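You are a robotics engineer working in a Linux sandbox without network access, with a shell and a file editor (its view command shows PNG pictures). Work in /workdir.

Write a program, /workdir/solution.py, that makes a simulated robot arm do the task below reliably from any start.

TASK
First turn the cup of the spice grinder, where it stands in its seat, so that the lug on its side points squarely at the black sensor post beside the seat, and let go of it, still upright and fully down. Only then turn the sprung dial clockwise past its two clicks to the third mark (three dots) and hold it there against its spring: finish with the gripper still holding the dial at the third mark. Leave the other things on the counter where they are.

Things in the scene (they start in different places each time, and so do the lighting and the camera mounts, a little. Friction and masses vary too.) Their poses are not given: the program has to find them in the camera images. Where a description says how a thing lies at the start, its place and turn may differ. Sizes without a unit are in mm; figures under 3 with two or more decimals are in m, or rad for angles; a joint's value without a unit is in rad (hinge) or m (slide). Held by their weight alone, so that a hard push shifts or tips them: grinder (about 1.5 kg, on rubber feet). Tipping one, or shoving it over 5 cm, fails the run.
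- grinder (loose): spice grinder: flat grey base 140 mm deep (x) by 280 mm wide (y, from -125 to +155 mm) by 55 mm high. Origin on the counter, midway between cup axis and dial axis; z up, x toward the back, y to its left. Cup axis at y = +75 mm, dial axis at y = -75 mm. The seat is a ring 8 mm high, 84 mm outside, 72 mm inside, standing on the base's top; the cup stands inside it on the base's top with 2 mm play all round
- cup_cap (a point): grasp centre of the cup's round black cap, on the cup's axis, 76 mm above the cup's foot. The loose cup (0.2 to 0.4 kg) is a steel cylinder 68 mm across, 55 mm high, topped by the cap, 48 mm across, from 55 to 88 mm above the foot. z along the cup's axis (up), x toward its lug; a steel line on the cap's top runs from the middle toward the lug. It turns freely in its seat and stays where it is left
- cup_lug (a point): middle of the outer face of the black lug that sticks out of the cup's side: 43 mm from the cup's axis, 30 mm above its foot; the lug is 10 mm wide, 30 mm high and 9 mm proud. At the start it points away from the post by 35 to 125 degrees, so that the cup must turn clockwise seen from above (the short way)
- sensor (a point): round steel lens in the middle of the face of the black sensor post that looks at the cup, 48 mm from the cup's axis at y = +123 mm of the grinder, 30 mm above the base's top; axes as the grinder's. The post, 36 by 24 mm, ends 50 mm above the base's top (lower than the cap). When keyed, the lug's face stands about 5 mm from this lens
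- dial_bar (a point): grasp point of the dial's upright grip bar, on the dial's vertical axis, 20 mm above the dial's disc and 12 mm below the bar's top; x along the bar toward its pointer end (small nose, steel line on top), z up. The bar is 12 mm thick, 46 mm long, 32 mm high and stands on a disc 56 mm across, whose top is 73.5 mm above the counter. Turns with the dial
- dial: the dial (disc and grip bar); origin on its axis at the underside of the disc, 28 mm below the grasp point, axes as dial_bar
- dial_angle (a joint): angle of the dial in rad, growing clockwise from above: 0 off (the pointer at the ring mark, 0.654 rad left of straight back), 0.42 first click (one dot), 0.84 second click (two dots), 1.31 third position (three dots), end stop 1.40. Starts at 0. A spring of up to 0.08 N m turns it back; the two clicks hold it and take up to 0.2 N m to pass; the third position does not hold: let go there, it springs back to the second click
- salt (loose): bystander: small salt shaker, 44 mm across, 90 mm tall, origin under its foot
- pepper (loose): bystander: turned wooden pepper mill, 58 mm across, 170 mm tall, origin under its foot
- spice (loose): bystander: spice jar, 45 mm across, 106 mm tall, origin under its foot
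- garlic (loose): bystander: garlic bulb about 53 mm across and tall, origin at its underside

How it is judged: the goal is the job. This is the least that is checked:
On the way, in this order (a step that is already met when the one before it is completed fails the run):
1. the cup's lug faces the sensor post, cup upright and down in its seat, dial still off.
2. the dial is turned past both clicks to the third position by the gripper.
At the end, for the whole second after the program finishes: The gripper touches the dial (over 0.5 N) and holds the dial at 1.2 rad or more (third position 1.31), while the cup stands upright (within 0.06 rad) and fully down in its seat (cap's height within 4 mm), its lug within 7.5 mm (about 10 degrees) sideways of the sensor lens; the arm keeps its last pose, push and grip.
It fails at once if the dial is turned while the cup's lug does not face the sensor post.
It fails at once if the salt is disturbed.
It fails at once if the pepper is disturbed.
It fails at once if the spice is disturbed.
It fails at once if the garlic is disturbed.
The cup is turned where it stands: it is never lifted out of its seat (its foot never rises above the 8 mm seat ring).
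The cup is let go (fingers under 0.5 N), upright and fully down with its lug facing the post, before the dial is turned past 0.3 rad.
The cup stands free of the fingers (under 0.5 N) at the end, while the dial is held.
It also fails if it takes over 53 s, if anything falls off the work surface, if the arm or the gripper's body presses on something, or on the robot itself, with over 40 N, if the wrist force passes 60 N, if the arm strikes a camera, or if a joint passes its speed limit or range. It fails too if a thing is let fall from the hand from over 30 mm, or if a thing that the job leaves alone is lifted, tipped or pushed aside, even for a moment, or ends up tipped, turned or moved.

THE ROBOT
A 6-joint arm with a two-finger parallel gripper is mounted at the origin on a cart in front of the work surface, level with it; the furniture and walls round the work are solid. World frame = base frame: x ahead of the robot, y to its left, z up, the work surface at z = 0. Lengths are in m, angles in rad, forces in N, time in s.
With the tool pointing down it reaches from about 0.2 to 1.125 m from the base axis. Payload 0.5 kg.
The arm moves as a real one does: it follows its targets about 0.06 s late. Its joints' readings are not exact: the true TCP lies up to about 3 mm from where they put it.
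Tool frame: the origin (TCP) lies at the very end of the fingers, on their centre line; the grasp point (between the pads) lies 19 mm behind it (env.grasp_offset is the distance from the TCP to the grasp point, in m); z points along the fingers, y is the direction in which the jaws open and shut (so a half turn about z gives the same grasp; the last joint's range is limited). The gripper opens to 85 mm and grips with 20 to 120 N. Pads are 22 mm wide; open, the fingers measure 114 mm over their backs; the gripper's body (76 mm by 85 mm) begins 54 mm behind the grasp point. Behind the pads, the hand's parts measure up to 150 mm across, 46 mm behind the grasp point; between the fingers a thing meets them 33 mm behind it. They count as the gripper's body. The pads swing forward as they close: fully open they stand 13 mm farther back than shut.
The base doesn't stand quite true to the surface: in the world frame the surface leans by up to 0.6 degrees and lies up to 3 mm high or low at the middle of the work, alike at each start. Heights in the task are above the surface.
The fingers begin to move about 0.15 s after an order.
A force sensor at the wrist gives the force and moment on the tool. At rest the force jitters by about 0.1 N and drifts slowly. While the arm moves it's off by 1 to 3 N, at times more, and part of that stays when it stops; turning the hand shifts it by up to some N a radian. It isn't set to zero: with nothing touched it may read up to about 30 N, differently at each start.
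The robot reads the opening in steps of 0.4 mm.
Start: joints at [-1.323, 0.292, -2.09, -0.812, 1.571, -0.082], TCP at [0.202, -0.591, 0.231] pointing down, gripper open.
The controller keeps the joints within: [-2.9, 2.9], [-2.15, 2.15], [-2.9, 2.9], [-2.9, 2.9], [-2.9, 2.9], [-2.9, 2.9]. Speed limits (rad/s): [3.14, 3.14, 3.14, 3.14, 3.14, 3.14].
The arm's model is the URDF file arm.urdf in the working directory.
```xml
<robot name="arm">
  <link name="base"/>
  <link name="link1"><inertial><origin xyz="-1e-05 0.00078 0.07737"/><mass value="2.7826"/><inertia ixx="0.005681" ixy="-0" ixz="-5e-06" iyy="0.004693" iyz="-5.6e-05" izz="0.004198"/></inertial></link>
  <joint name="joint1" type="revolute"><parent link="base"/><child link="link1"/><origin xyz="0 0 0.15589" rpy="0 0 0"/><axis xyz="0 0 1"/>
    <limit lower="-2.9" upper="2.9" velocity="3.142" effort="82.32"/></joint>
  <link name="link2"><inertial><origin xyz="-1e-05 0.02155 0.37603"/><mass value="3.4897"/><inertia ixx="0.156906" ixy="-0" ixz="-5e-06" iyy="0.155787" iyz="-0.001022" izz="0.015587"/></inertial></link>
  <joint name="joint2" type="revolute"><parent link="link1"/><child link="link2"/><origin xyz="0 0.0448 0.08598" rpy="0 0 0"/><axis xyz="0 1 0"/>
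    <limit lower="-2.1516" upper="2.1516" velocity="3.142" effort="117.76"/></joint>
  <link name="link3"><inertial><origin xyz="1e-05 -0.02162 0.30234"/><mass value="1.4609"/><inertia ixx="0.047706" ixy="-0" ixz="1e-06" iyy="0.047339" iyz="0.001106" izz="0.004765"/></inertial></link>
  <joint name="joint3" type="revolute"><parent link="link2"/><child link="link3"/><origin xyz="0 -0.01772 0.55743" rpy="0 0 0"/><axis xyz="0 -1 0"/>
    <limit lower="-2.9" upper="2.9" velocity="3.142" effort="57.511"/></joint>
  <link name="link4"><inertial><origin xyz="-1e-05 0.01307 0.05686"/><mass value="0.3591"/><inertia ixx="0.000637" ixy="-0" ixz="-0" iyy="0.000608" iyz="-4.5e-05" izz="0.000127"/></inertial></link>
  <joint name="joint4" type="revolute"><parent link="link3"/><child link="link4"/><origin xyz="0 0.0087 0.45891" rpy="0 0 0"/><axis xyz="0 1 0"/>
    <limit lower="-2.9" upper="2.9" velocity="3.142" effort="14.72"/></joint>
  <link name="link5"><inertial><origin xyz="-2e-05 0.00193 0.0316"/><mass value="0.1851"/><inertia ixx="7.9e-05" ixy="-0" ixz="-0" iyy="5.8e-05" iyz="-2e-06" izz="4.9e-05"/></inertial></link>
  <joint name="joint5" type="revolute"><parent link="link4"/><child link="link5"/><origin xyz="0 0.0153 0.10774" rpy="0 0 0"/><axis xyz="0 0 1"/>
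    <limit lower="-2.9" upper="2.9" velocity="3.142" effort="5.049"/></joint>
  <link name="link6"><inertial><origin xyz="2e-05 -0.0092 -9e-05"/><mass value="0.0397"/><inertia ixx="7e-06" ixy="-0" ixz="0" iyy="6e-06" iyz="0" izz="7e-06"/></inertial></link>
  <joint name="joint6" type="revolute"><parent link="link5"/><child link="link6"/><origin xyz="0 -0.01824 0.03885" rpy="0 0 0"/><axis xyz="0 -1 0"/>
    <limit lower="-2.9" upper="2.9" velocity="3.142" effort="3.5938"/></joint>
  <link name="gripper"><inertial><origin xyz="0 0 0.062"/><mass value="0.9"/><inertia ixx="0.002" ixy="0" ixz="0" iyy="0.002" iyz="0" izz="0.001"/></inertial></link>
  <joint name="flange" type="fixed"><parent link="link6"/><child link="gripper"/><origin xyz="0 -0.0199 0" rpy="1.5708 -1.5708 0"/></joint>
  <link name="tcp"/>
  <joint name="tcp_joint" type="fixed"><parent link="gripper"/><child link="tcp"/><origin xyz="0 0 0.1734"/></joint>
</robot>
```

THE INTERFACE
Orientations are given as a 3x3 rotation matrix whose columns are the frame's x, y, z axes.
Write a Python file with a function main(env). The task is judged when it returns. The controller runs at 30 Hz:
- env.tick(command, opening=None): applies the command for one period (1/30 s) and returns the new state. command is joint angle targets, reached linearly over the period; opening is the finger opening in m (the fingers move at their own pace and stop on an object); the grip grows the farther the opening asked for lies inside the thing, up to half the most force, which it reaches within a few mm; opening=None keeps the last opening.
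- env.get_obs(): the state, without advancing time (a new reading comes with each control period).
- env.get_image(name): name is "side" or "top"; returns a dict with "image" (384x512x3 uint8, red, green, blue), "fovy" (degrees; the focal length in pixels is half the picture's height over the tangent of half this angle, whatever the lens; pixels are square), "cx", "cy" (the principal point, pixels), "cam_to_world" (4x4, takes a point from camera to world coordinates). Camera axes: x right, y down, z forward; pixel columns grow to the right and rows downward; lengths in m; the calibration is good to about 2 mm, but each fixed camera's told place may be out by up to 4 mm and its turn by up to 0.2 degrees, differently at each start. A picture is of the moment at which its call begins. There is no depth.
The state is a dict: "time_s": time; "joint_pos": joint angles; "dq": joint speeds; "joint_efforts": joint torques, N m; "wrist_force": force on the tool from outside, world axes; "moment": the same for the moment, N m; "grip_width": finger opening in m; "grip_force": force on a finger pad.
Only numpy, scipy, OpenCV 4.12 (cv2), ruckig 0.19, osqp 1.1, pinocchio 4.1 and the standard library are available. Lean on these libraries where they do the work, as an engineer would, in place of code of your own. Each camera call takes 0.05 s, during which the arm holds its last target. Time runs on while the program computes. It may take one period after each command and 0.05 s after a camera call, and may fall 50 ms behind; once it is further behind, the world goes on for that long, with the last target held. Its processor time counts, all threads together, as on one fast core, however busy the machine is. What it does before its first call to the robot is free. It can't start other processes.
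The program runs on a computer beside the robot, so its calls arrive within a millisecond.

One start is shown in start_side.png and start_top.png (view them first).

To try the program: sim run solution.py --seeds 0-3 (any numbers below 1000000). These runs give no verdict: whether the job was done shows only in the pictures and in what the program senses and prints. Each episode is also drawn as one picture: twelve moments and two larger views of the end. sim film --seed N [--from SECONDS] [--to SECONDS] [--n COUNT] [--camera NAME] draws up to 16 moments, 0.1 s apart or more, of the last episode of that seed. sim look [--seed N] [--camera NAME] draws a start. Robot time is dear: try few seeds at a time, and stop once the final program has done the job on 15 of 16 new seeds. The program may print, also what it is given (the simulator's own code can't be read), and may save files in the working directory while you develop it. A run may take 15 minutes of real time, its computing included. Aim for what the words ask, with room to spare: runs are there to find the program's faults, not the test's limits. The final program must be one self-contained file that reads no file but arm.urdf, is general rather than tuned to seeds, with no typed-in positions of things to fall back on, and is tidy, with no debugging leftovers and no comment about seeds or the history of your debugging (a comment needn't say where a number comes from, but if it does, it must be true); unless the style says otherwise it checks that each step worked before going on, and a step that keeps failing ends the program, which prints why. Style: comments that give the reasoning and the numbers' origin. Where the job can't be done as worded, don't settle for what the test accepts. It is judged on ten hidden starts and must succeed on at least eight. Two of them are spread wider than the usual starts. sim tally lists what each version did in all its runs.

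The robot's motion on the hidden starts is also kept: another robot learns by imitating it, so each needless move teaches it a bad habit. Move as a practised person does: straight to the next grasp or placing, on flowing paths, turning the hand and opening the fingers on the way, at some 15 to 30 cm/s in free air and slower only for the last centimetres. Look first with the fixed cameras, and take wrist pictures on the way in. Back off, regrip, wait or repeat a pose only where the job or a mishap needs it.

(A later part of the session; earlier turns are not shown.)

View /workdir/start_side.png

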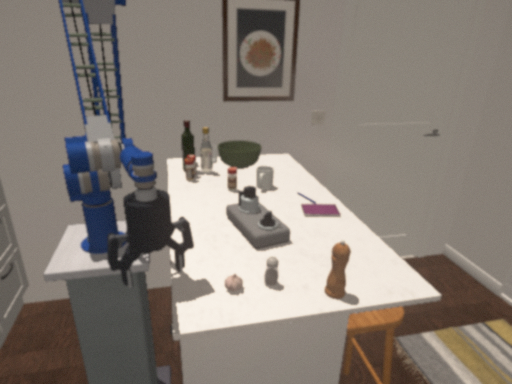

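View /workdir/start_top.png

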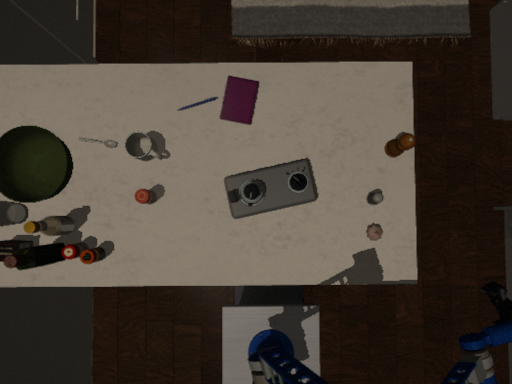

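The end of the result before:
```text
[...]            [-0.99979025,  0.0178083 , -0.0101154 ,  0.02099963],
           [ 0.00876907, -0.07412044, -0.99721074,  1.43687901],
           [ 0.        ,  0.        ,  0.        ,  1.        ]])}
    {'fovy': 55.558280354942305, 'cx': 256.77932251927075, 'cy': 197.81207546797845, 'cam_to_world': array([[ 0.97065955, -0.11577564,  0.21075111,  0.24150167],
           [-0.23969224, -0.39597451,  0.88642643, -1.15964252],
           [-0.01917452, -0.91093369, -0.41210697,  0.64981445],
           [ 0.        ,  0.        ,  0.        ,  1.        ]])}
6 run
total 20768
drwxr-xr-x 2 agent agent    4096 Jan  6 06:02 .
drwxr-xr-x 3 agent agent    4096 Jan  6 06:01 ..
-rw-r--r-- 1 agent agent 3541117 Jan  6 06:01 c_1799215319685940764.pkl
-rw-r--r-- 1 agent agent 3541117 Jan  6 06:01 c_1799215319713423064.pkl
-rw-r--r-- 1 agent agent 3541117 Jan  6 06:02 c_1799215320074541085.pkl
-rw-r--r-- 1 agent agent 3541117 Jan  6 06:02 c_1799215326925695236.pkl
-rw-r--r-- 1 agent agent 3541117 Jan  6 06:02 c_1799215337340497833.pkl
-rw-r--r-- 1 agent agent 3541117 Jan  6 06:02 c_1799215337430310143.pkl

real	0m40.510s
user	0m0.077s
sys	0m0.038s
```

```bash
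cd /workdir; cat > dev/v.py <<'E'
import numpy as np,cv2,pickle,glob
fs=sorted(glob.glob('dev/data/c_*.pkl'))
T=[];
for f in fs:
    d=pickle.load(open(f,'rb'))
    ims=np.array([x['image'] for x in d['top']],float)
    print(ims.std(0,ddof=1).mean(), ims.mean((1,2,3)))
    T.append(ims.mean(0)[...,::-1].astype(np.uint8))
cv2.imwrite('/tmp/a.png',np.vstack([np.hstack(T[:3]),np.hstack(T[3:6])]))
E
python dev/v.py
```

View /tmp/a.png

```text
1.247431564900397 [61.65871006 61.65759277 61.6596917  61.65788947]
1.2552290321457709 [61.00121901 61.00514391 61.00847541 61.00304328]
1.2331911169907823 [63.63656616 63.63709683 63.63353305 63.63738505]
1.2432406918501284 [63.81957669 63.81535678 63.81814914 63.81930203]
1.2202295487979065 [68.091234   68.09486389 68.09225633 68.09635417]
1.2367383249020754 [64.56067064 64.55345493 64.55851915 64.55948724]
```

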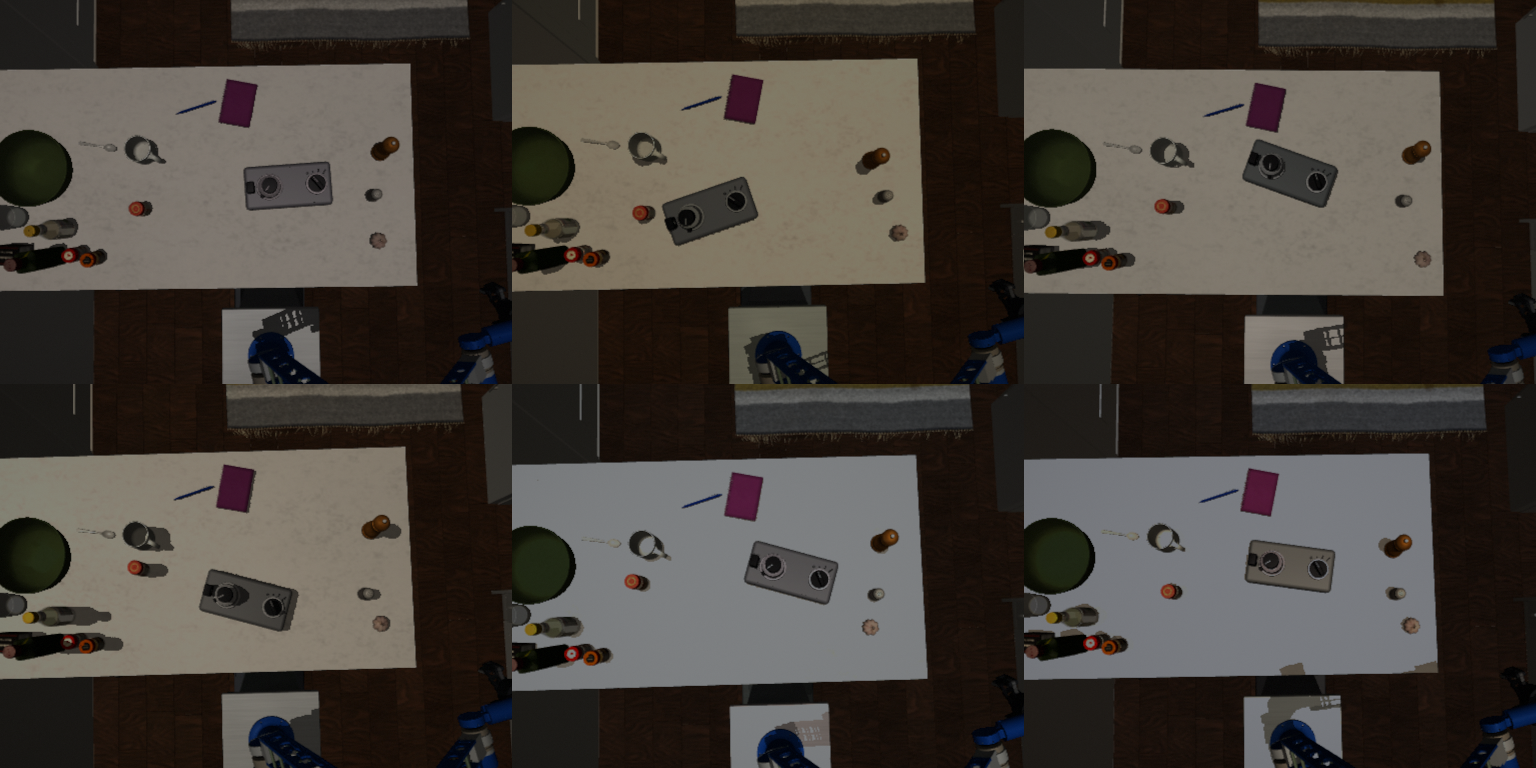

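```bash
cd /workdir; time (for s in $(seq 6 35); do f=$(sim look --seed $s --camera top | cut -d' ' -f2); mv $f dev/data/top_$s.png; done)
cat > dev/v.py <<'E'
import numpy as np,cv2,pickle,glob
fs=sorted(glob.glob('dev/data/c_*.pkl'))
C=[(288,186),(198,211),(266,173),(248,216),(279,188),(266,182)]
T=[];
for f,c in zip(fs,C):
    d=pickle.load(open(f,'rb'))
    im=np.array([x['image'] for x in d['top']],float).mean(0)[...,::-1]
    im=im[c[1]-38:c[1]+38,c[0]-54:c[0]+54]
    T.append(np.clip(cv2.resize(im,None,fx=8,fy=8,interpolation=cv2.INTER_CUBIC)*1.7,0,255).astype(np.uint8))
cv2.imwrite('/tmp/a.png',np.vstack([np.hstack(T[:2]),np.hstack(T[2:4]),np.hstack(T[4:6])]))
T=[cv2.imread('dev/data/top_%d.png'%s)[100:290,130:430] for s in range(6,36)]
cv2.imwrite('/tmp/b.png',np.clip(np.vstack([np.hstack(T[i:i+6]) for i in range(0,30,6)])*1.5,0,255).astype(np.uint8))
E
python dev/v.py
```

View /tmp/a.png

View /tmp/b.png

```text

real	4m15.918s
user	0m2.660s
sys	0m1.032s
```

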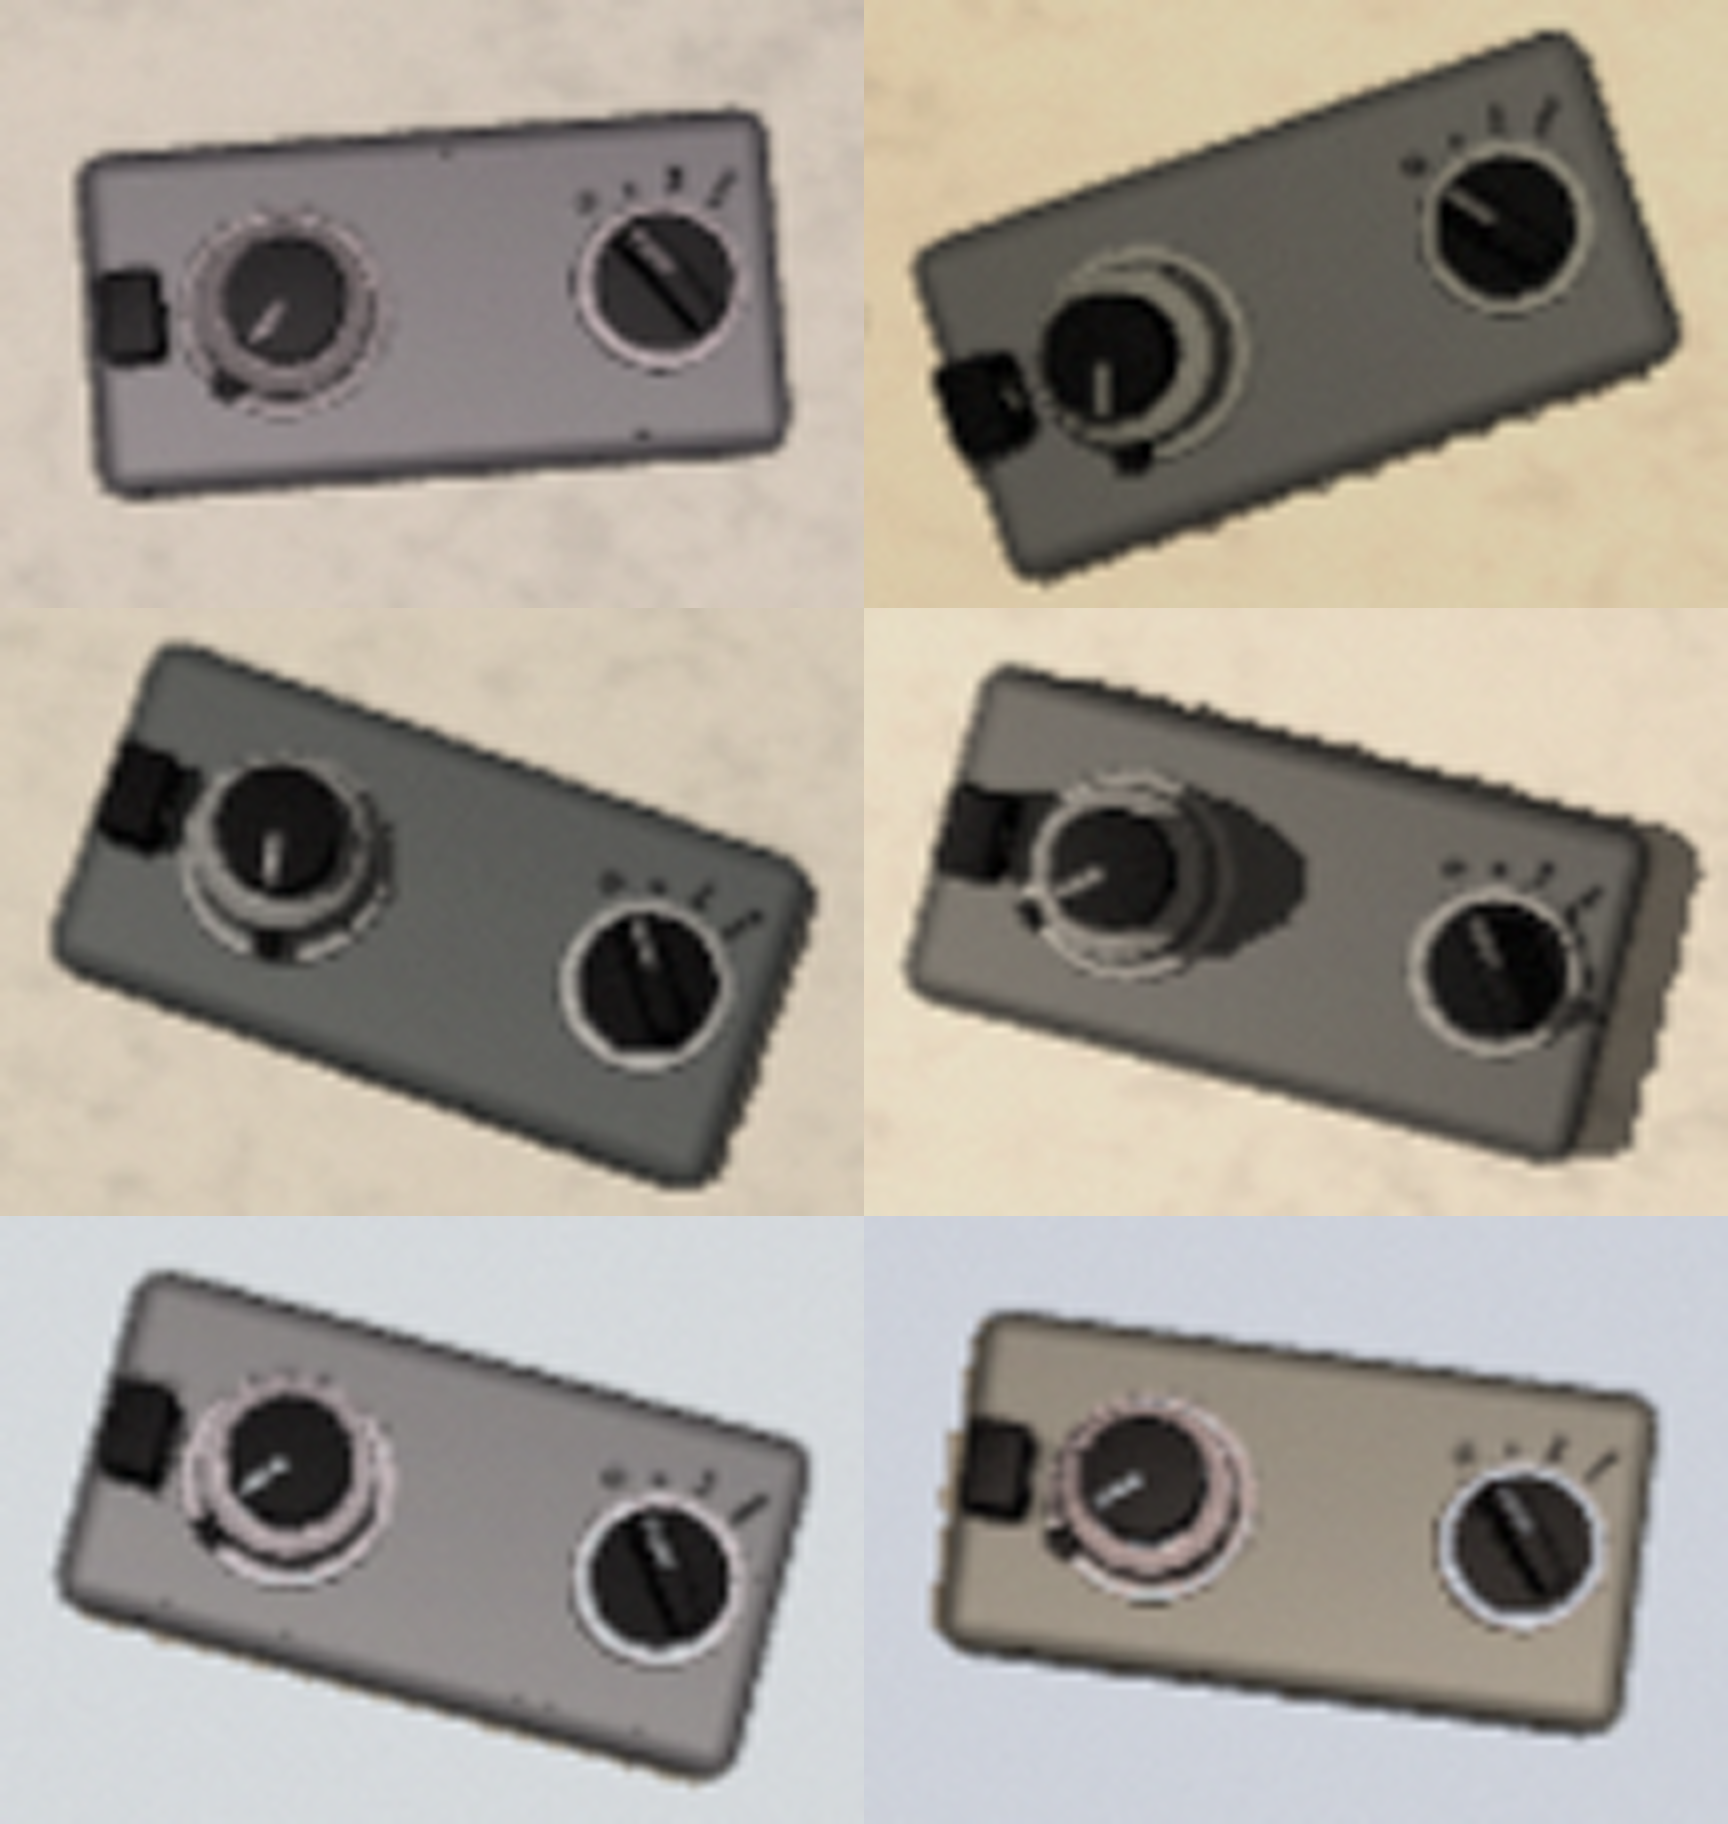

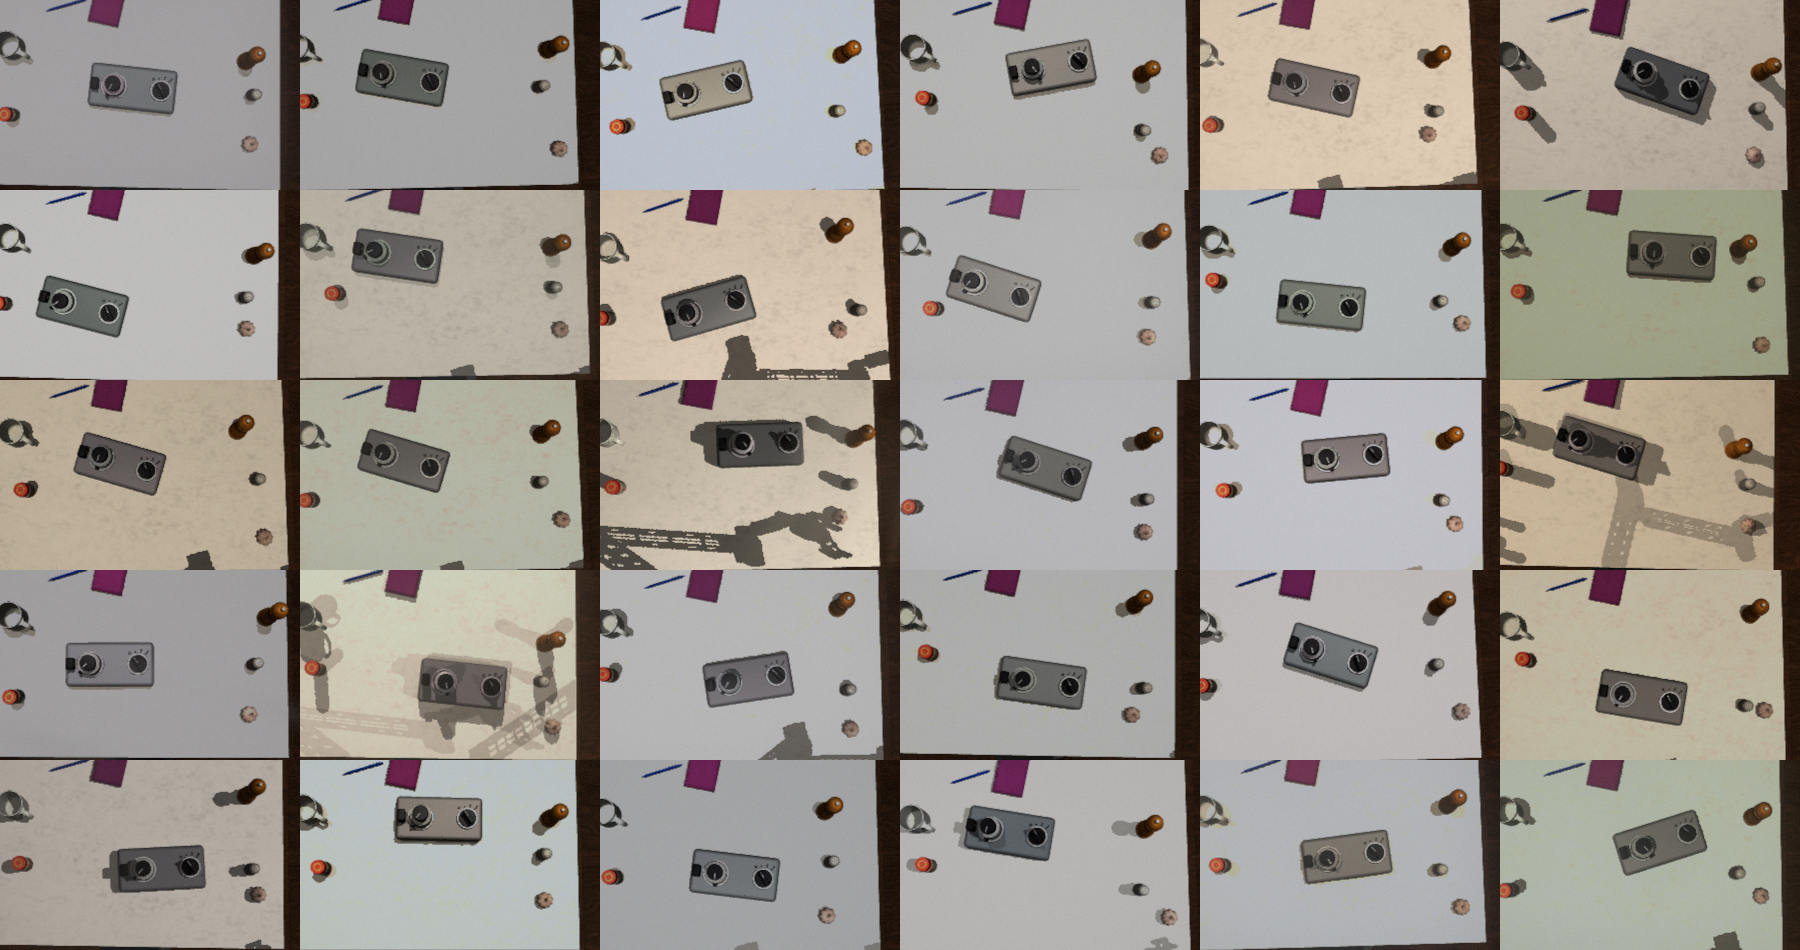

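```bash
cd /workdir; cat > dev/vis.py <<'E'
import cv2
import numpy as np
from scipy import ndimage, optimize, special

BASE_TOP = 0.055
CUP_TO_DIAL = 0.150
CUP_TO_POST = 0.060
POST_TOP = BASE_TOP + 0.050
CAP_RADIUS, CAP_BOTTOM, CAP_TOP = 0.024, BASE_TOP + 0.055, BASE_TOP + 0.088
LUG_TOP = BASE_TOP + 0.045
DISC_RADIUS, DISC_TOP = 0.028, 0.0735
class Failure(Exception): pass

def heading(angle):
    return np.stack([np.cos(angle), np.sin(angle)], axis=-1)

def wrap(angle, period=2 * np.pi):
    return (angle + period / 2) % period - period / 2

class Picture:
    def __init__(self, shot):
        self.grey = shot["image"].astype(np.float32).mean(axis=2)
        self.focal = self.grey.shape[0] / 2 / np.tan(np.radians(shot["fovy"]) / 2)
        self.centre = np.array([shot["cx"], shot["cy"]])
        pose = np.asarray(shot["cam_to_world"])
        self.rotation, self.eye = pose[:3, :3], pose[:3, 3]

    def project(self, xy, z):
        points = np.concatenate([xy, np.broadcast_to(z, xy.shape[:-1])[..., None]], axis=-1)
        local = (points - self.eye) @ self.rotation
        return self.focal * local[..., :2] / local[..., 2:] + self.centre

    def sample(self, xy, z, order=1):
        uv = self.project(xy, z)
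        return ndimage.map_coordinates(self.grey, [uv[..., 1], uv[..., 0]], order=order, mode="nearest")

    def pixels_near(self, xy, z, radius):
        u, v = np.rint(self.project(xy, z)).astype(int)
        n = int(radius * self.focal / (self.eye[2] - z)) + 3
        rows, cols = np.mgrid[v - n:v + n + 1, u - n:u + n + 1].reshape(2, -1)
        rays = np.column_stack([(np.column_stack([cols, rows]) - self.centre) / self.focal, np.ones(rows.size)]) @ self.rotation.T
        offsets = self.eye[:2] + rays[:, :2] * (z - self.eye[2]) / rays[:, 2:] - xy
        keep = np.linalg.norm(offsets, axis=1) < radius
        return offsets[keep], self.grey[rows[keep], cols[keep]]

def dark_discs(picture, z, inner, outer, count=8):
    step = 0.002
    grid = np.stack(np.meshgrid(np.arange(0.2, 0.95, step), np.arange(-0.55, 0.55, step), indexing="ij"), axis=-1)
    uv = picture.project(grid, z).astype(np.float32)
    plan = np.log(cv2.remap(picture.grey, uv, None, cv2.INTER_LINEAR, borderMode=cv2.BORDER_REPLICATE) + 5)
    def shifted(offset):
        return np.roll(plan, -np.rint(offset / step).astype(int), axis=(0, 1))
    spokes = np.array([shifted(outer * d) - shifted(inner * d) for d in heading(np.arange(16) * np.pi / 8)])
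    score = np.clip(spokes, -1, 0.6).mean(axis=0)
    score = cv2.GaussianBlur(score,(0,0),0.8)
    peaks = np.argwhere(score == cv2.dilate(score, np.ones((11, 11))))
    peaks = peaks[np.argsort(-score[tuple(peaks.T)])[:count]]
    return [(score[i, j], grid[i, j]) for i, j in peaks]

def fit_rim(picture, centre, radius, z_top, z_bottom):
    directions = heading(np.arange(48) * np.pi / 24)
    radii = radius + np.arange(-0.005, 0.00501, 0.00025)
    for _ in range(3):
        z = np.where(directions @ (picture.eye[:2] - centre) > 0, z_bottom, z_top)
        profiles = picture.sample(centre + directions[:, None] * radii[:, None], z[:, None])
        slopes = ndimage.gaussian_filter1d(profiles, 4, axis=1, order=1, mode="nearest")
        edge = radii[slopes.argmax(axis=1)]
        fit = optimize.least_squares(lambda p: (directions @ p[:2] + p[2] - edge) * 1e3, [0, 0, radius], loss="cauchy", f_scale=0.5)
        centre = centre + fit.x[:2]
    return centre, fit.x[2], np.median(abs(fit.fun))

def line_angle(picture, centre, r0=0.003, r1=0.021):
    offsets, grey = picture.pixels_near(centre, CAP_TOP, 0.0195)
    angles = np.radians(np.arange(0, 360, 0.5))
    along, across = heading(angles) @ offsets.T, heading(angles + np.pi / 2) @ offsets.T
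    blur = 0.0019
    model = np.exp(-0.5 * (across / blur) ** 2) * special.ndtr((along - r0) / blur)
    model -= model.mean(axis=1, keepdims=True)
    grey = grey - grey.mean()
    match = model @ grey / np.linalg.norm(model, axis=1) / np.linalg.norm(grey)
    return angles[match.argmax()], match.max()

def lug_angle(picture, centre, guess):
    angles = guess + np.radians(np.arange(-12, 12.1, 0.25))
    def mean(across):
        a, c = np.meshgrid(np.linspace(0.037, 0.042, 4), across)
        pts = centre + heading(angles)[:, None] * a.reshape(-1, 1) + heading(angles + np.pi / 2)[:, None] * c.reshape(-1, 1)
        return np.log(picture.sample(pts, LUG_TOP) + 5).mean(axis=1)
    inside = mean(np.linspace(-0.004, 0.004, 9))
    s = (mean(np.linspace(.006,.009,4))+mean(-np.linspace(.006,.009,4)))/2 - inside
    return angles[s.argmax()], s.max()

def locate(picture):
    pairs = []
    caps = dark_discs(picture, 0.130, 0.018, 0.029)
    for dial_score, dial in dark_discs(picture, DISC_TOP, 0.022, 0.032):
        for cap_score, cap in caps:
            gap = np.linalg.norm(cap - dial)
            if abs(gap - CUP_TO_DIAL) < 0.015:
                left = (cap - dial) / gap
                back = np.array([left[1], -left[0]])
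                post = picture.sample(cap + CUP_TO_POST * left + np.outer([-0.008, 0, 0.008], back), POST_TOP).mean()
                beside = picture.sample(cap + 0.055 * left + np.outer([-0.05,-0.04, 0.04,0.05], back), BASE_TOP).mean()
                pairs.append((dial_score + cap_score + np.clip(np.log((beside + 5) / (post + 5)), -1, 0.6), dial, cap))
    pairs.sort(key=lambda p: -p[0])
    return pairs
E
cat > dev/tv.py <<'E'
import sys,glob,pickle,time;sys.path.insert(0,'dev')
from vis import *
shots=[(f[-8:-4],pickle.load(open(f,'rb'))['top'][0]) for f in sorted(glob.glob('dev/data/c_*.pkl'))]
nom=dict(shots[0][1]); T=np.mean([s['cam_to_world'] for _,s in shots],0); u,_,v=np.linalg.svd(T[:3,:3]); T[:3,:3]=u@v
for s in range(6,36): shots.append((s,dict(nom,cam_to_world=T,image=cv2.imread('dev/data/top_%d.png'%s)[...,::-1])))
tiles=[];D=[]
for n,s in shots:
    t=time.time();p=Picture(s);prs=locate(p);_,d,c=prs[0]
    d2,rd,ed=fit_rim(p,d,DISC_RADIUS,DISC_TOP,DISC_TOP);c2,rc,ec=fit_rim(p,c,CAP_RADIUS,CAP_TOP,CAP_BOTTOM)
    a,m=line_angle(p,c2);b,mb=lug_angle(p,c2,a);y=np.arctan2(*(c2-d2)[::-1])
    D.append(np.degrees(b-a))
    print(n,np.round([x[0] for x in prs[:2]],2),c2.round(3),'gap %.1f rd %.1f %.2f rc %.1f %.2f yaw %.1f line %.1f (%.2f) lug-line %.1f (%.2f) t %.2f'%(np.linalg.norm(c2-d2)*1e3,rd*1e3,ed,rc*1e3,ec,np.degrees(y)-90,np.degrees(a-y),m,np.degrees(b-a),mb,time.time()-t))
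    uv=np.rint(p.project(c2,.12)).astype(int);K=7;o=uv-21
    im=s['image'][o[1]:o[1]+42,o[0]:o[0]+42,::-1].astype(np.float32);im=np.clip(cv2.resize(im,None,fx=K,fy=K,interpolation=cv2.INTER_CUBIC)/im.max()*255,0,255).astype(np.uint8)
    def dr(xy,z,col):
        for q in (p.project(xy,z)-o+.5)*K-.5: cv2.circle(im,tuple(np.rint(q).astype(int)),1,col,-1)
    dr(c2+.024*heading(np.arange(16)*np.pi/8),CAP_TOP,(0,255,0));dr(c2+np.outer([0,.01,.02],heading(a)),CAP_TOP,(0,0,255))
    dr(c2+np.outer([.034,.034,.043,.043],heading(a))+np.outer([-.005,.005,-.005,.005],heading(a+np.pi/2)),LUG_TOP,(0,0,255))
    cv2.putText(im,str(n),(2,14),0,.5,(0,255,255));tiles.append(im)
print(np.mean(D),np.std(D))
cv2.imwrite('/tmp/a.png',np.vstack([np.hstack(tiles[i:i+6]) for i in range(0,36,6)]))
E
python dev/tv.py
```

View /tmp/a.png

```text
0764 [1.75 1.06] [ 0.545 -0.005] gap 150.2 rd 27.5 0.29 rc 23.7 0.42 yaw 3.5 line 48.0 (0.95) lug-line 2.8 (0.68) t 0.71
3064 [1.76 1.16] [0.444 0.27 ] gap 150.2 rd 27.3 0.37 rc 22.8 0.38 yaw 18.0 line 72.0 (0.98) lug-line 6.0 (0.93) t 0.66
1085 [1.78 1.02] [0.631 0.076] gap 150.5 rd 27.4 0.32 rc 23.5 0.26 yaw -19.9 line 96.9 (0.94) lug-line 6.5 (0.82) t 0.30
5236 [1.77 1.1 ] [0.474 0.131] gap 151.3 rd 27.5 0.49 rc 23.7 0.37 yaw -16.2 line 37.7 (0.96) lug-line 2.7 (0.57) t 0.24
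7833 [1.79 1.01] [0.584 0.009] gap 148.9 rd 27.3 0.25 rc 23.6 0.41 yaw -17.2 line 48.2 (0.96) lug-line 5.3 (0.85) t 0.27
0143 [1.78 1.  ] [0.581 0.059] gap 149.7 rd 27.5 0.29 rc 23.5 0.45 yaw -8.6 line 39.1 (0.93) lug-line 1.5 (0.80) t 0.33
6 [1.77 0.95] [0.559 0.074] gap 149.4 rd 27.4 0.35 rc 23.5 0.37 yaw -7.4 line 63.4 (0.95) lug-line 4.8 (0.53) t 0.28
7 [1.77 1.15] [0.596 0.17 ] gap 151.8 rd 27.9 0.40 rc 23.5 0.27 yaw -10.7 line 109.2 (0.95) lug-line 2.2 (0.70) t 0.29
8 [1.78 0.98] [0.537 0.157] gap 148.0 rd 27.3 0.34 rc 23.7 0.41 yaw 11.3 line 65.2 (0.92) lug-line 7.5 (0.80) t 0.25
9 [1.75 0.81] [0.609 0.016] gap 150.4 rd 27.5 0.48 rc 23.5 0.47 yaw 8.7 line 120.8 (0.93) lug-line -4.5 (0.65) t 0.27
10 [1.77 1.37] [0.567 0.13 ] gap 147.3 rd 27.0 0.27 rc 23.3 0.49 yaw -13.7 line 115.2 (0.93) lug-line -3.3 (0.54) t 0.29
11 [1.79 0.93] [ 0.597 -0.023] gap 152.7 rd 27.5 0.38 rc 23.4 0.34 yaw -20.7 line 42.2 (0.96) lug-line 8.8 (0.94) t 0.30
12 [1.77 1.12] [0.48  0.232] gap 147.9 rd 26.9 0.34 rc 22.7 0.49 yaw -15.4 line 44.4 (0.95) lug-line 2.2 (0.62) t 0.30
13 [1.74 1.16] [0.633 0.188] gap 153.0 rd 28.0 0.45 rc 23.1 0.40 yaw -8.9 line 34.4 (0.95) lug-line 4.5 (0.25) t 0.24
14 [1.76 1.09] [0.443 0.153] gap 152.1 rd 27.7 0.38 rc 24.0 0.51 yaw 14.0 line 99.0 (0.95) lug-line 4.0 (0.94) t 0.25
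15 [1.76 1.13] [0.54  0.198] gap 152.6 rd 27.9 0.36 rc 23.9 0.44 yaw -19.0 line 64.5 (0.94) lug-line 6.8 (0.55) t 0.28
16 [1.78 1.11] [0.474 0.111] gap 148.0 rd 27.0 0.26 rc 23.7 0.50 yaw -7.0 line 110.0 (0.94) lug-line 4.0 (0.80) t 0.25
17 [1.72 0.86] [ 0.627 -0.052] gap 151.7 rd 28.1 0.38 rc 24.0 0.58 yaw -4.9 line 89.4 (0.96) lug-line -1.5 (0.29) t 0.21
18 [1.79 1.05] [0.586 0.113] gap 149.2 rd 27.1 0.21 rc 23.0 0.50 yaw -17.9 line 84.4 (0.93) lug-line 8.7 (0.98) t 0.22
19 [1.77 1.13] [0.595 0.164] gap 148.9 rd 27.0 0.28 rc 23.0 0.37 yaw -17.5 line 80.5 (0.94) lug-line 6.7 (0.53) t 0.28
20 [1.77 0.88] [ 0.623 -0.017] gap 146.9 rd 27.5 0.28 rc 23.3 0.39 yaw 1.2 line 125.8 (0.95) lug-line -4.8 (1.07) t 0.25
21 [1.68 0.84] [0.57 0.03] gap 149.1 rd 27.3 0.30 rc 23.6 0.38 yaw -19.3 line 43.3 (0.95) lug-line 6.5 (0.18) t 0.28
22 [1.78 0.79] [0.579 0.032] gap 148.3 rd 27.1 0.30 rc 23.4 0.57 yaw 4.2 line 106.3 (0.95) lug-line 4.2 (0.88) t 0.31
23 [1.78 1.03] [0.637 0.175] gap 148.2 rd 27.1 0.39 rc 22.4 0.41 yaw -18.4 line 53.4 (0.97) lug-line 5.0 (0.94) t 0.28
24 [1.77 1.09] [0.532 0.148] gap 151.1 rd 27.9 0.34 rc 23.7 0.51 yaw -0.6 line 40.1 (0.94) lug-line 5.3 (0.63) t 0.30
25 [1.72 0.43] [ 0.473 -0.023] gap 146.7 rd 27.5 0.26 rc 23.6 0.39 yaw -6.9 line 108.4 (0.95) lug-line -3.0 (0.34) t 0.25
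26 [1.72 0.61] [0.474 0.026] gap 149.8 rd 27.3 0.26 rc 24.3 0.48 yaw 7.0 line 49.5 (0.95) lug-line 2.5 (0.62) t 0.25
27 [1.76 1.  ] [0.482 0.045] gap 147.7 rd 27.0 0.25 rc 23.2 0.37 yaw -9.4 line 52.9 (0.97) lug-line 1.0 (0.56) t 0.23
28 [1.78 0.89] [0.579 0.077] gap 150.8 rd 27.7 0.31 rc 23.5 0.47 yaw -18.5 line 122.5 (0.97) lug-line -0.8 (0.76) t 0.20
29 [1.78 0.87] [0.436 0.047] gap 149.8 rd 27.3 0.35 rc 23.6 0.52 yaw -10.4 line 70.9 (0.97) lug-line -0.3 (0.76) t 0.22
30 [1.74 0.97] [ 0.482 -0.016] gap 149.6 rd 27.4 0.38 rc 23.2 0.28 yaw 1.6 line 43.9 (0.97) lug-line 2.2 (0.43) t 0.20
31 [1.72 1.23] [0.65  0.049] gap 146.4 rd 27.5 0.37 rc 23.2 0.45 yaw -3.3 line 51.3 (0.94) lug-line 11.0 (0.51) t 0.20
32 [1.79 1.02] [0.473 0.069] gap 150.2 rd 27.2 0.27 rc 23.8 0.30 yaw -8.2 line 98.7 (0.97) lug-line -1.7 (0.88) t 0.19
33 [1.79 1.13] [0.613 0.147] gap 149.8 rd 27.3 0.28 rc 23.0 0.26 yaw -10.7 line 80.2 (0.95) lug-line 8.5 (1.01) t 0.17
34 [1.75 0.9 ] [0.514 0.031] gap 152.0 rd 27.6 0.37 rc 24.1 0.40 yaw 7.1 line 118.4 (0.97) lug-line -2.0 (0.39) t 0.18
35 [1.7  1.13] [ 0.55  -0.018] gap 147.9 rd 27.5 0.30 rc 23.6 0.43 yaw 16.7 line 116.3 (0.98) lug-line -2.0 (0.28) t 0.26
2.9861111111111094 4.022050525801332
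```

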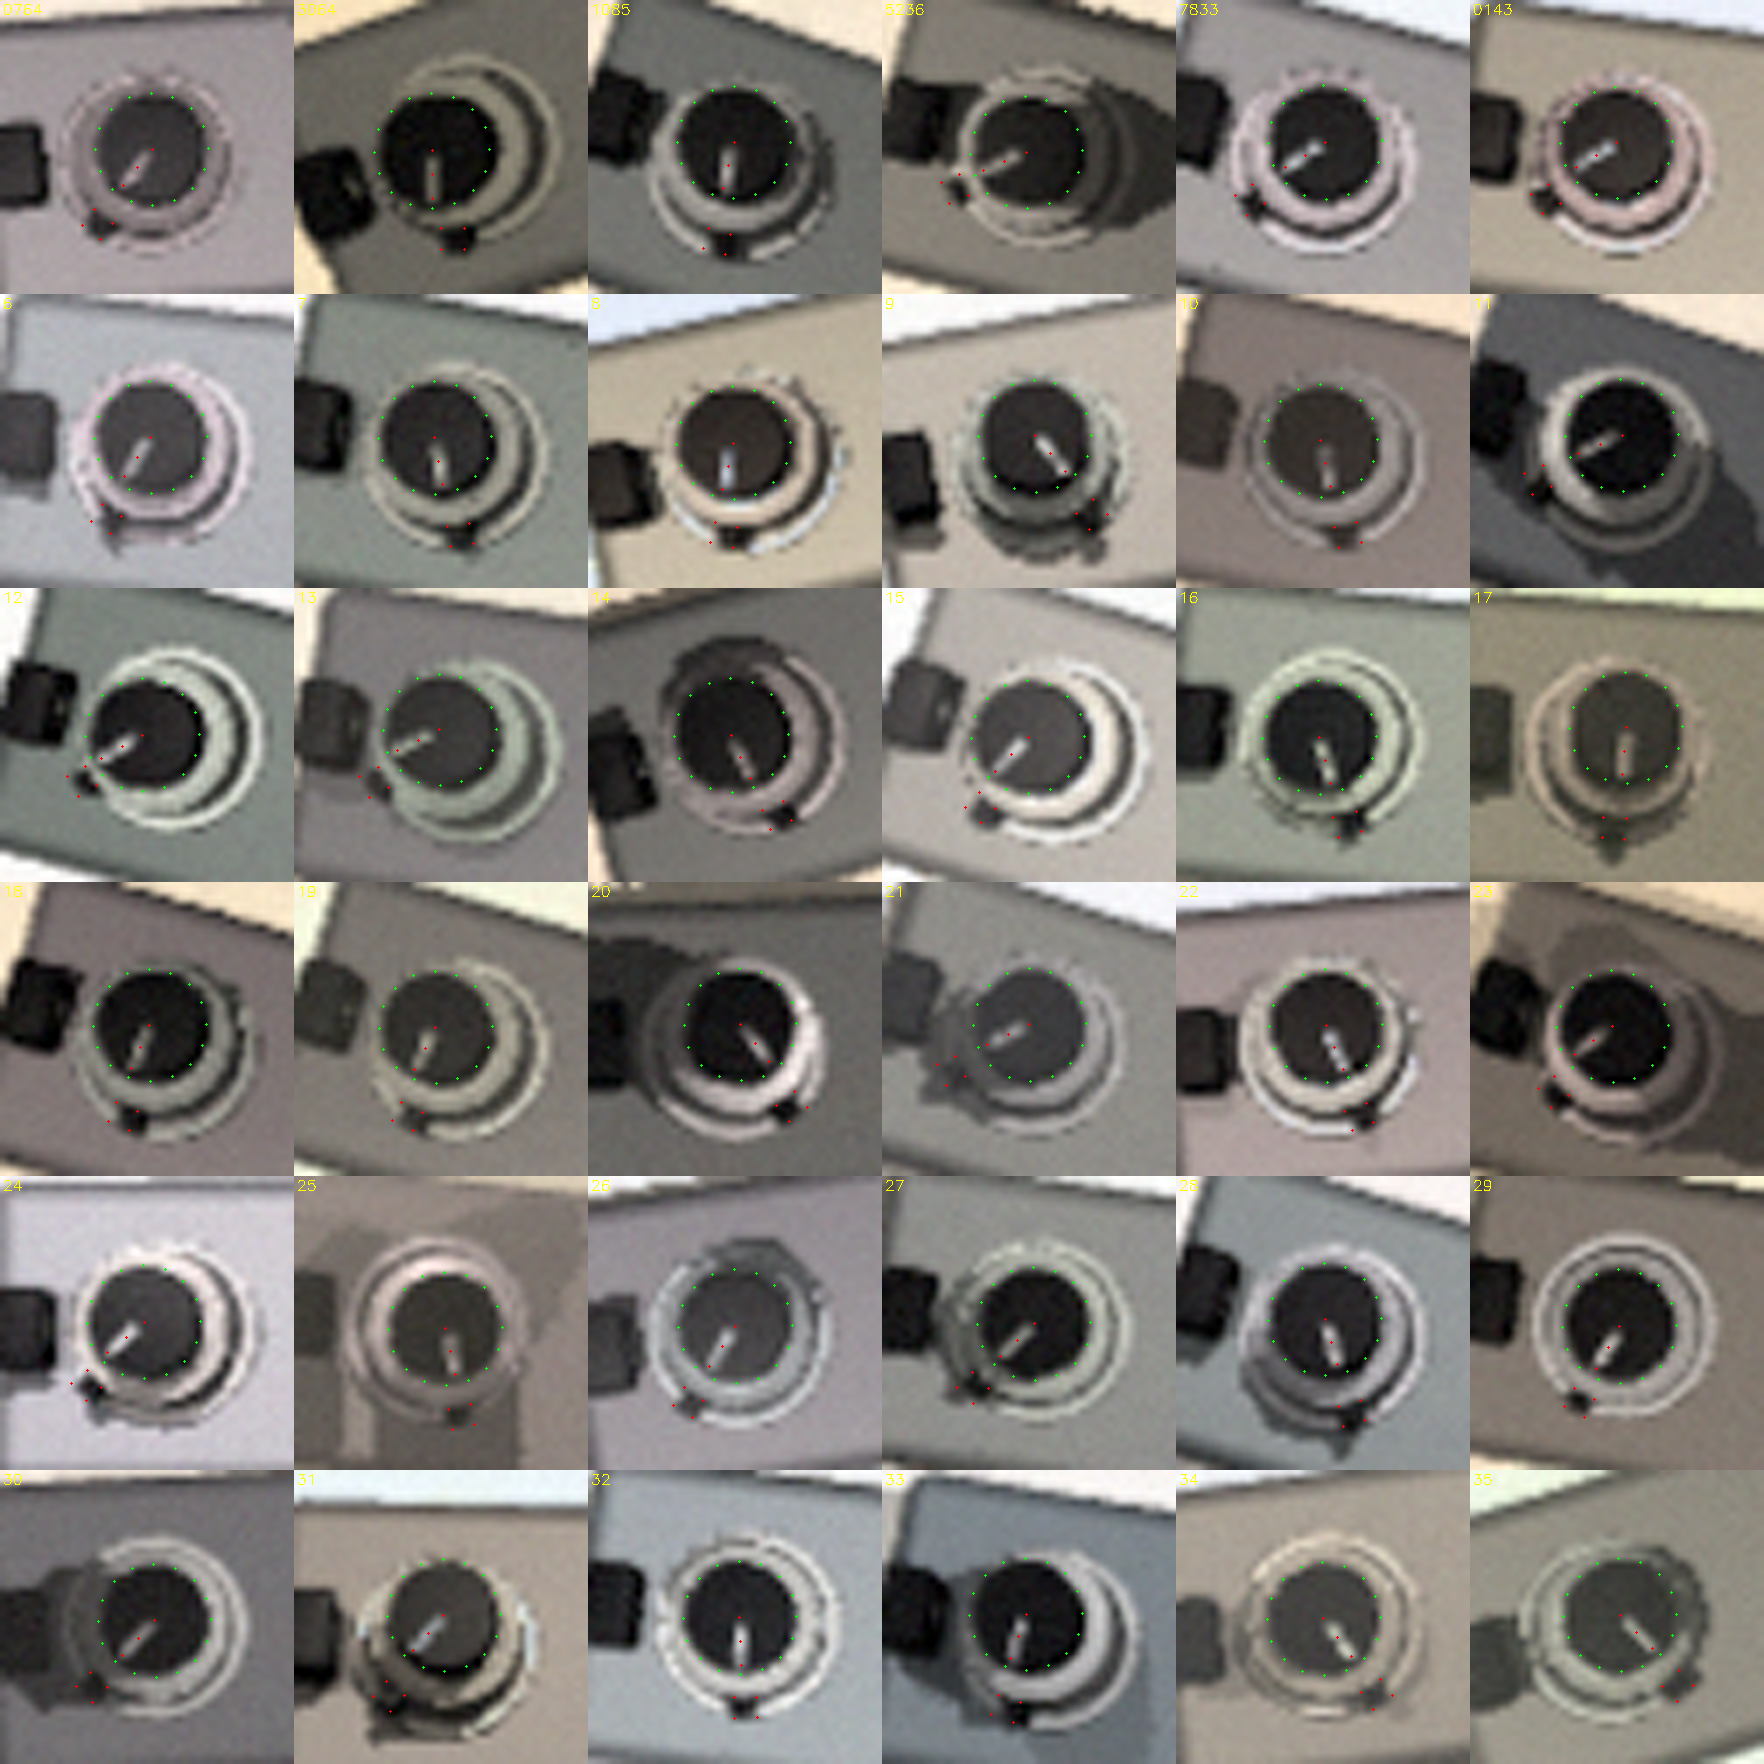

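```bash
cd /workdir; cat > dev/tv2.py <<'E'
exec(open('dev/tv.py').read().split('tiles=[]')[0])
import vis
P=[(n,Picture(s)) for n,s in shots]; L=[locate(p)[0] for _,p in P]
def freeline(p,c,a):
    off,g=p.pixels_near(c,CAP_TOP,0.0205)
    def res(x):
        al=off@heading(x[0])-0.012;ac=off@heading(x[0]+np.pi/2)-x[1]*1e-3
        # x[1]: lateral offset of line
        m=np.exp(-.5*(ac/(x[2]*1e-3))**2)*special.ndtr((al+.012-x[3]*1e-3)/(x[2]*1e-3))*special.ndtr(-(al+.012-x[4]*1e-3)/(x[2]*1e-3))
        A=np.c_[m,np.ones(len(m))];return A@np.linalg.lstsq(A,g,rcond=None)[0]-g
    return optimize.least_squares(res,[a,0,2,3,21]).x
for zt,zb in[(.143,.110),(.139,.110),(.135,.110),(.139,.115)]:
  for zl in(.085,.09):
    vis.LUG_TOP=zl;R=[]
    for (n,p),(_,d,c) in zip(P,L):
        c2,rc,ec=fit_rim(p,c,CAP_RADIUS,zt,zb);a,m=line_angle(p,c2);b,mb=lug_angle(p,c2,a);x=freeline(p,c2,a)
        par=(c2-p.eye[:2])/1.27
        R.append([np.degrees(b-a),np.degrees(x[0]-a),np.degrees(x[0]-b),*x[1:],rc*1e3,ec,par@heading(a+np.pi/2),np.linalg.norm(par),mb])
    R=np.array(R);np.set_printoptions(precision=2,suppress=True,linewidth=150)
    print(zt,zb,zl,'\n mean',R.mean(0),'\n std ',R.std(0),'\n slope',np.polyfit(R[:,8],R[:,0],1),np.polyfit(R[:,8],R[:,3],1),np.polyfit(R[:,9],R[:,6],1))
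    if zt==.139 and zb==.11 and zl==.085: print(R)
E
python dev/tv2.py
```

```text
0.143 0.11 0.085 
 mean [ 1.63  0.99 -0.63 -0.2   2.07  2.7  22.94 23.45  0.42 -0.06  0.11  0.68] 
 std  [3.01 3.58 2.47 0.79 0.11 0.95 7.02 0.39 0.08 0.08 0.05 0.22] 
 slope [-5.32  3.85] [ 1.3  -0.75] [13.08 23.75]
0.143 0.11 0.09 
 mean [ 2.06  0.99 -1.06 -0.2   2.07  2.7  22.94 23.45  0.42 -0.06  0.11  0.68] 
 std  [3.31 3.58 2.53 0.79 0.11 0.95 7.02 0.39 0.08 0.08 0.05 0.23] 
 slope [-5.94  4.54] [ 1.3  -0.75] [13.08 23.75]
0.139 0.11 0.085 
 mean [ 1.29  0.45 -0.84 -0.08  2.08  2.8  23.25 23.64  0.42 -0.06  0.11  0.68] 
 std  [2.76 3.34 2.49 0.74 0.11 0.95 7.45 0.36 0.09 0.08 0.05 0.23] 
 slope [-3.52  2.77] [ 0.48 -0.28] [14.87 24.17]
[[ 1.75  0.23 -1.52  0.03  2.26  3.18 20.54 23.68  0.47 -0.03  0.07  0.67]
 [ 0.75 -2.58 -3.33  0.49  2.08  2.48 21.86 23.06  0.49 -0.2   0.2   0.91]
 [ 5.25  8.9   3.65 -1.97  2.04  3.87 19.97 23.75  0.42 -0.06  0.14  0.83]
 [ 1.    2.51  1.51 -0.61  2.3   2.47 23.65 23.82  0.36 -0.06  0.09  0.71]
 [ 2.75  0.41 -2.34 -0.05  2.05  2.08 21.09 23.76  0.44 -0.08  0.1   0.82]
 [-1.75 -3.86 -2.11  0.75  1.94  1.24 19.67 23.71  0.33 -0.12  0.12  0.8 ]
 [ 2.    2.24  0.24 -0.61  2.03  1.59 19.52 23.63  0.4  -0.08  0.1   0.52]
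 [-0.75 -2.95 -2.2   0.86  2.11  4.88 19.68 23.76  0.26 -0.1   0.16  0.7 ]
 [ 4.25 10.59  6.34 -2.32  1.89  4.71 19.63 24.04  0.39 -0.12  0.13  0.8 ]
 [-2.25 -2.11  0.14  0.5   1.99  1.23 46.07 23.7   0.38  0.08  0.13  0.71]
 [-5.25 -4.87  0.38  1.21  2.24  3.61 47.35 23.48  0.47 -0.06  0.13  0.53]
 [ 6.5   3.35 -3.15 -0.73  2.02  2.86 20.55 23.55  0.3  -0.09  0.12  0.93]
 [ 0.5   1.91  1.41 -0.45  2.04  3.37 22.88 22.88  0.4  -0.1   0.17  0.7 ]
 [-1.   -3.3  -2.3   0.69  1.91  3.73 45.77 23.42  0.41 -0.19  0.2   0.28]
 [ 1.25  2.27  1.02 -0.46  2.14  3.62 21.38 24.11  0.52 -0.1   0.1   0.94]
 [ 3.25 -0.79 -4.04  0.15  1.92  1.82 19.17 24.17  0.39 -0.15  0.16  0.54]
 [ 2.5   2.3  -0.2  -0.39  2.06  1.82 20.42 23.7   0.5  -0.06  0.07  0.8 ]
 [-0.25  0.29  0.54 -0.02  2.2   2.9  22.93 24.2   0.7   0.04  0.15  0.35]
 [ 5.75  1.6  -4.15 -0.19  2.24  1.41 21.03 23.19  0.45 -0.11  0.13  0.95]
 [ 2.5   4.02  1.52 -0.8   2.13  2.62 19.97 23.18  0.34 -0.15  0.16  0.52]
 [-1.75 -0.19  1.56 -0.01  2.21  4.1  19.33 23.55  0.41  0.1   0.14  0.99]
 [ 4.    1.49 -2.51 -0.23  2.11  2.48 18.94 23.72  0.26 -0.09  0.1   0.17]
 [ 5.5   3.35 -2.15 -0.69  2.13  2.49 23.44 23.57  0.51  0.03  0.1   0.9 ]
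 [ 0.    0.03  0.03  0.03  2.15  3.96 19.51 22.77  0.38 -0.19  0.19  0.95]
 [ 2.    2.9   0.9  -0.72  1.88  3.58 19.46 23.97  0.52 -0.11  0.12  0.7 ]
 [-1.75 -2.08 -0.33  0.58  2.18  3.1  20.88 23.71  0.47  0.04  0.04  0.36]
 [ 2.25  2.97  0.72 -0.64  2.25  2.04 20.88 24.3   0.42 -0.01  0.02  0.62]
 [ 0.75 -1.04 -1.79  0.24  2.02  1.91 20.35 23.32  0.36 -0.03  0.03  0.59]
 [-1.5  -0.95  0.55  0.22  2.16  2.79 22.4  23.68  0.43 -0.02  0.11  0.85]
 [-0.5  -5.13 -4.63  1.04  2.09  3.38 18.97 23.65  0.5  -0.01  0.02  0.82]
 [ 2.75  0.37 -2.38 -0.02  2.06  1.77 20.89 23.32  0.35  0.    0.04  0.43]
 [ 5.75 -1.41 -7.16  0.35  1.99  1.39 20.87 23.47  0.5  -0.12  0.16  0.56]
 [-3.   -3.61 -0.61  0.82  2.    3.49 19.64 23.9   0.36 -0.04  0.04  0.88]
 [ 4.5   1.74 -2.76 -0.42  2.06  2.57 20.69 23.24  0.25 -0.14  0.16  1.01]
 [-1.   -3.05 -2.05  0.78  2.06  3.41 22.86 24.23  0.47  0.02  0.05  0.39]
 [-0.25  0.6   0.85 -0.13  1.85  2.94 34.67 23.66  0.47  0.08  0.09  0.27]]
0.139 0.11 0.09 
 mean [ 1.74  0.45 -1.29 -0.08  2.08  2.8  23.25 23.64  0.42 -0.06  0.11  0.68] 
 std  [3.   3.34 2.67 0.74 0.11 0.95 7.45 0.36 0.09 0.08 0.05 0.23] 
 slope [-5.15  3.89] [ 0.48 -0.28] [14.87 24.17]
0.135 0.11 0.085 
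 mean [ 0.86 -0.2  -1.06  0.06  2.08  2.89 23.56 23.83  0.41 -0.06  0.11  0.68] 
 std  [2.69 3.31 2.5  0.76 0.12 0.94 7.52 0.32 0.09 0.08 0.05 0.23] 
 slope [ 3.42 -0.53] [-0.11  0.11] [17.43 24.64]
0.135 0.11 0.09 
 mean [ 1.29 -0.2  -1.49  0.06  2.08  2.89 23.56 23.83  0.41 -0.06  0.11  0.68] 
 std  [2.77 3.31 2.78 0.76 0.12 0.94 7.52 0.32 0.09 0.08 0.05 0.23] 
 slope [3.03 0.06] [-0.11  0.11] [17.43 24.64]
0.139 0.115 0.085 
 mean [ 1.64  1.01 -0.62 -0.21  2.08  2.71 22.96 23.79  0.41 -0.06  0.11  0.68] 
 std  [2.95 3.55 2.43 0.78 0.11 0.95 6.93 0.33 0.1  0.08 0.05 0.22] 
 slope [ 5.47 -0.6 ] [-0.95  0.18] [13.44 23.79]
0.139 0.115 0.09 
 mean [ 2.06  1.01 -1.05 -0.21  2.08  2.71 22.96 23.79  0.41 -0.06  0.11  0.68] 
 std  [3.27 3.55 2.54 0.78 0.11 0.95 6.93 0.33 0.1  0.08 0.05 0.23] 
 slope [ 5.14 -0.04] [-0.95  0.18] [13.44 23.79]
```

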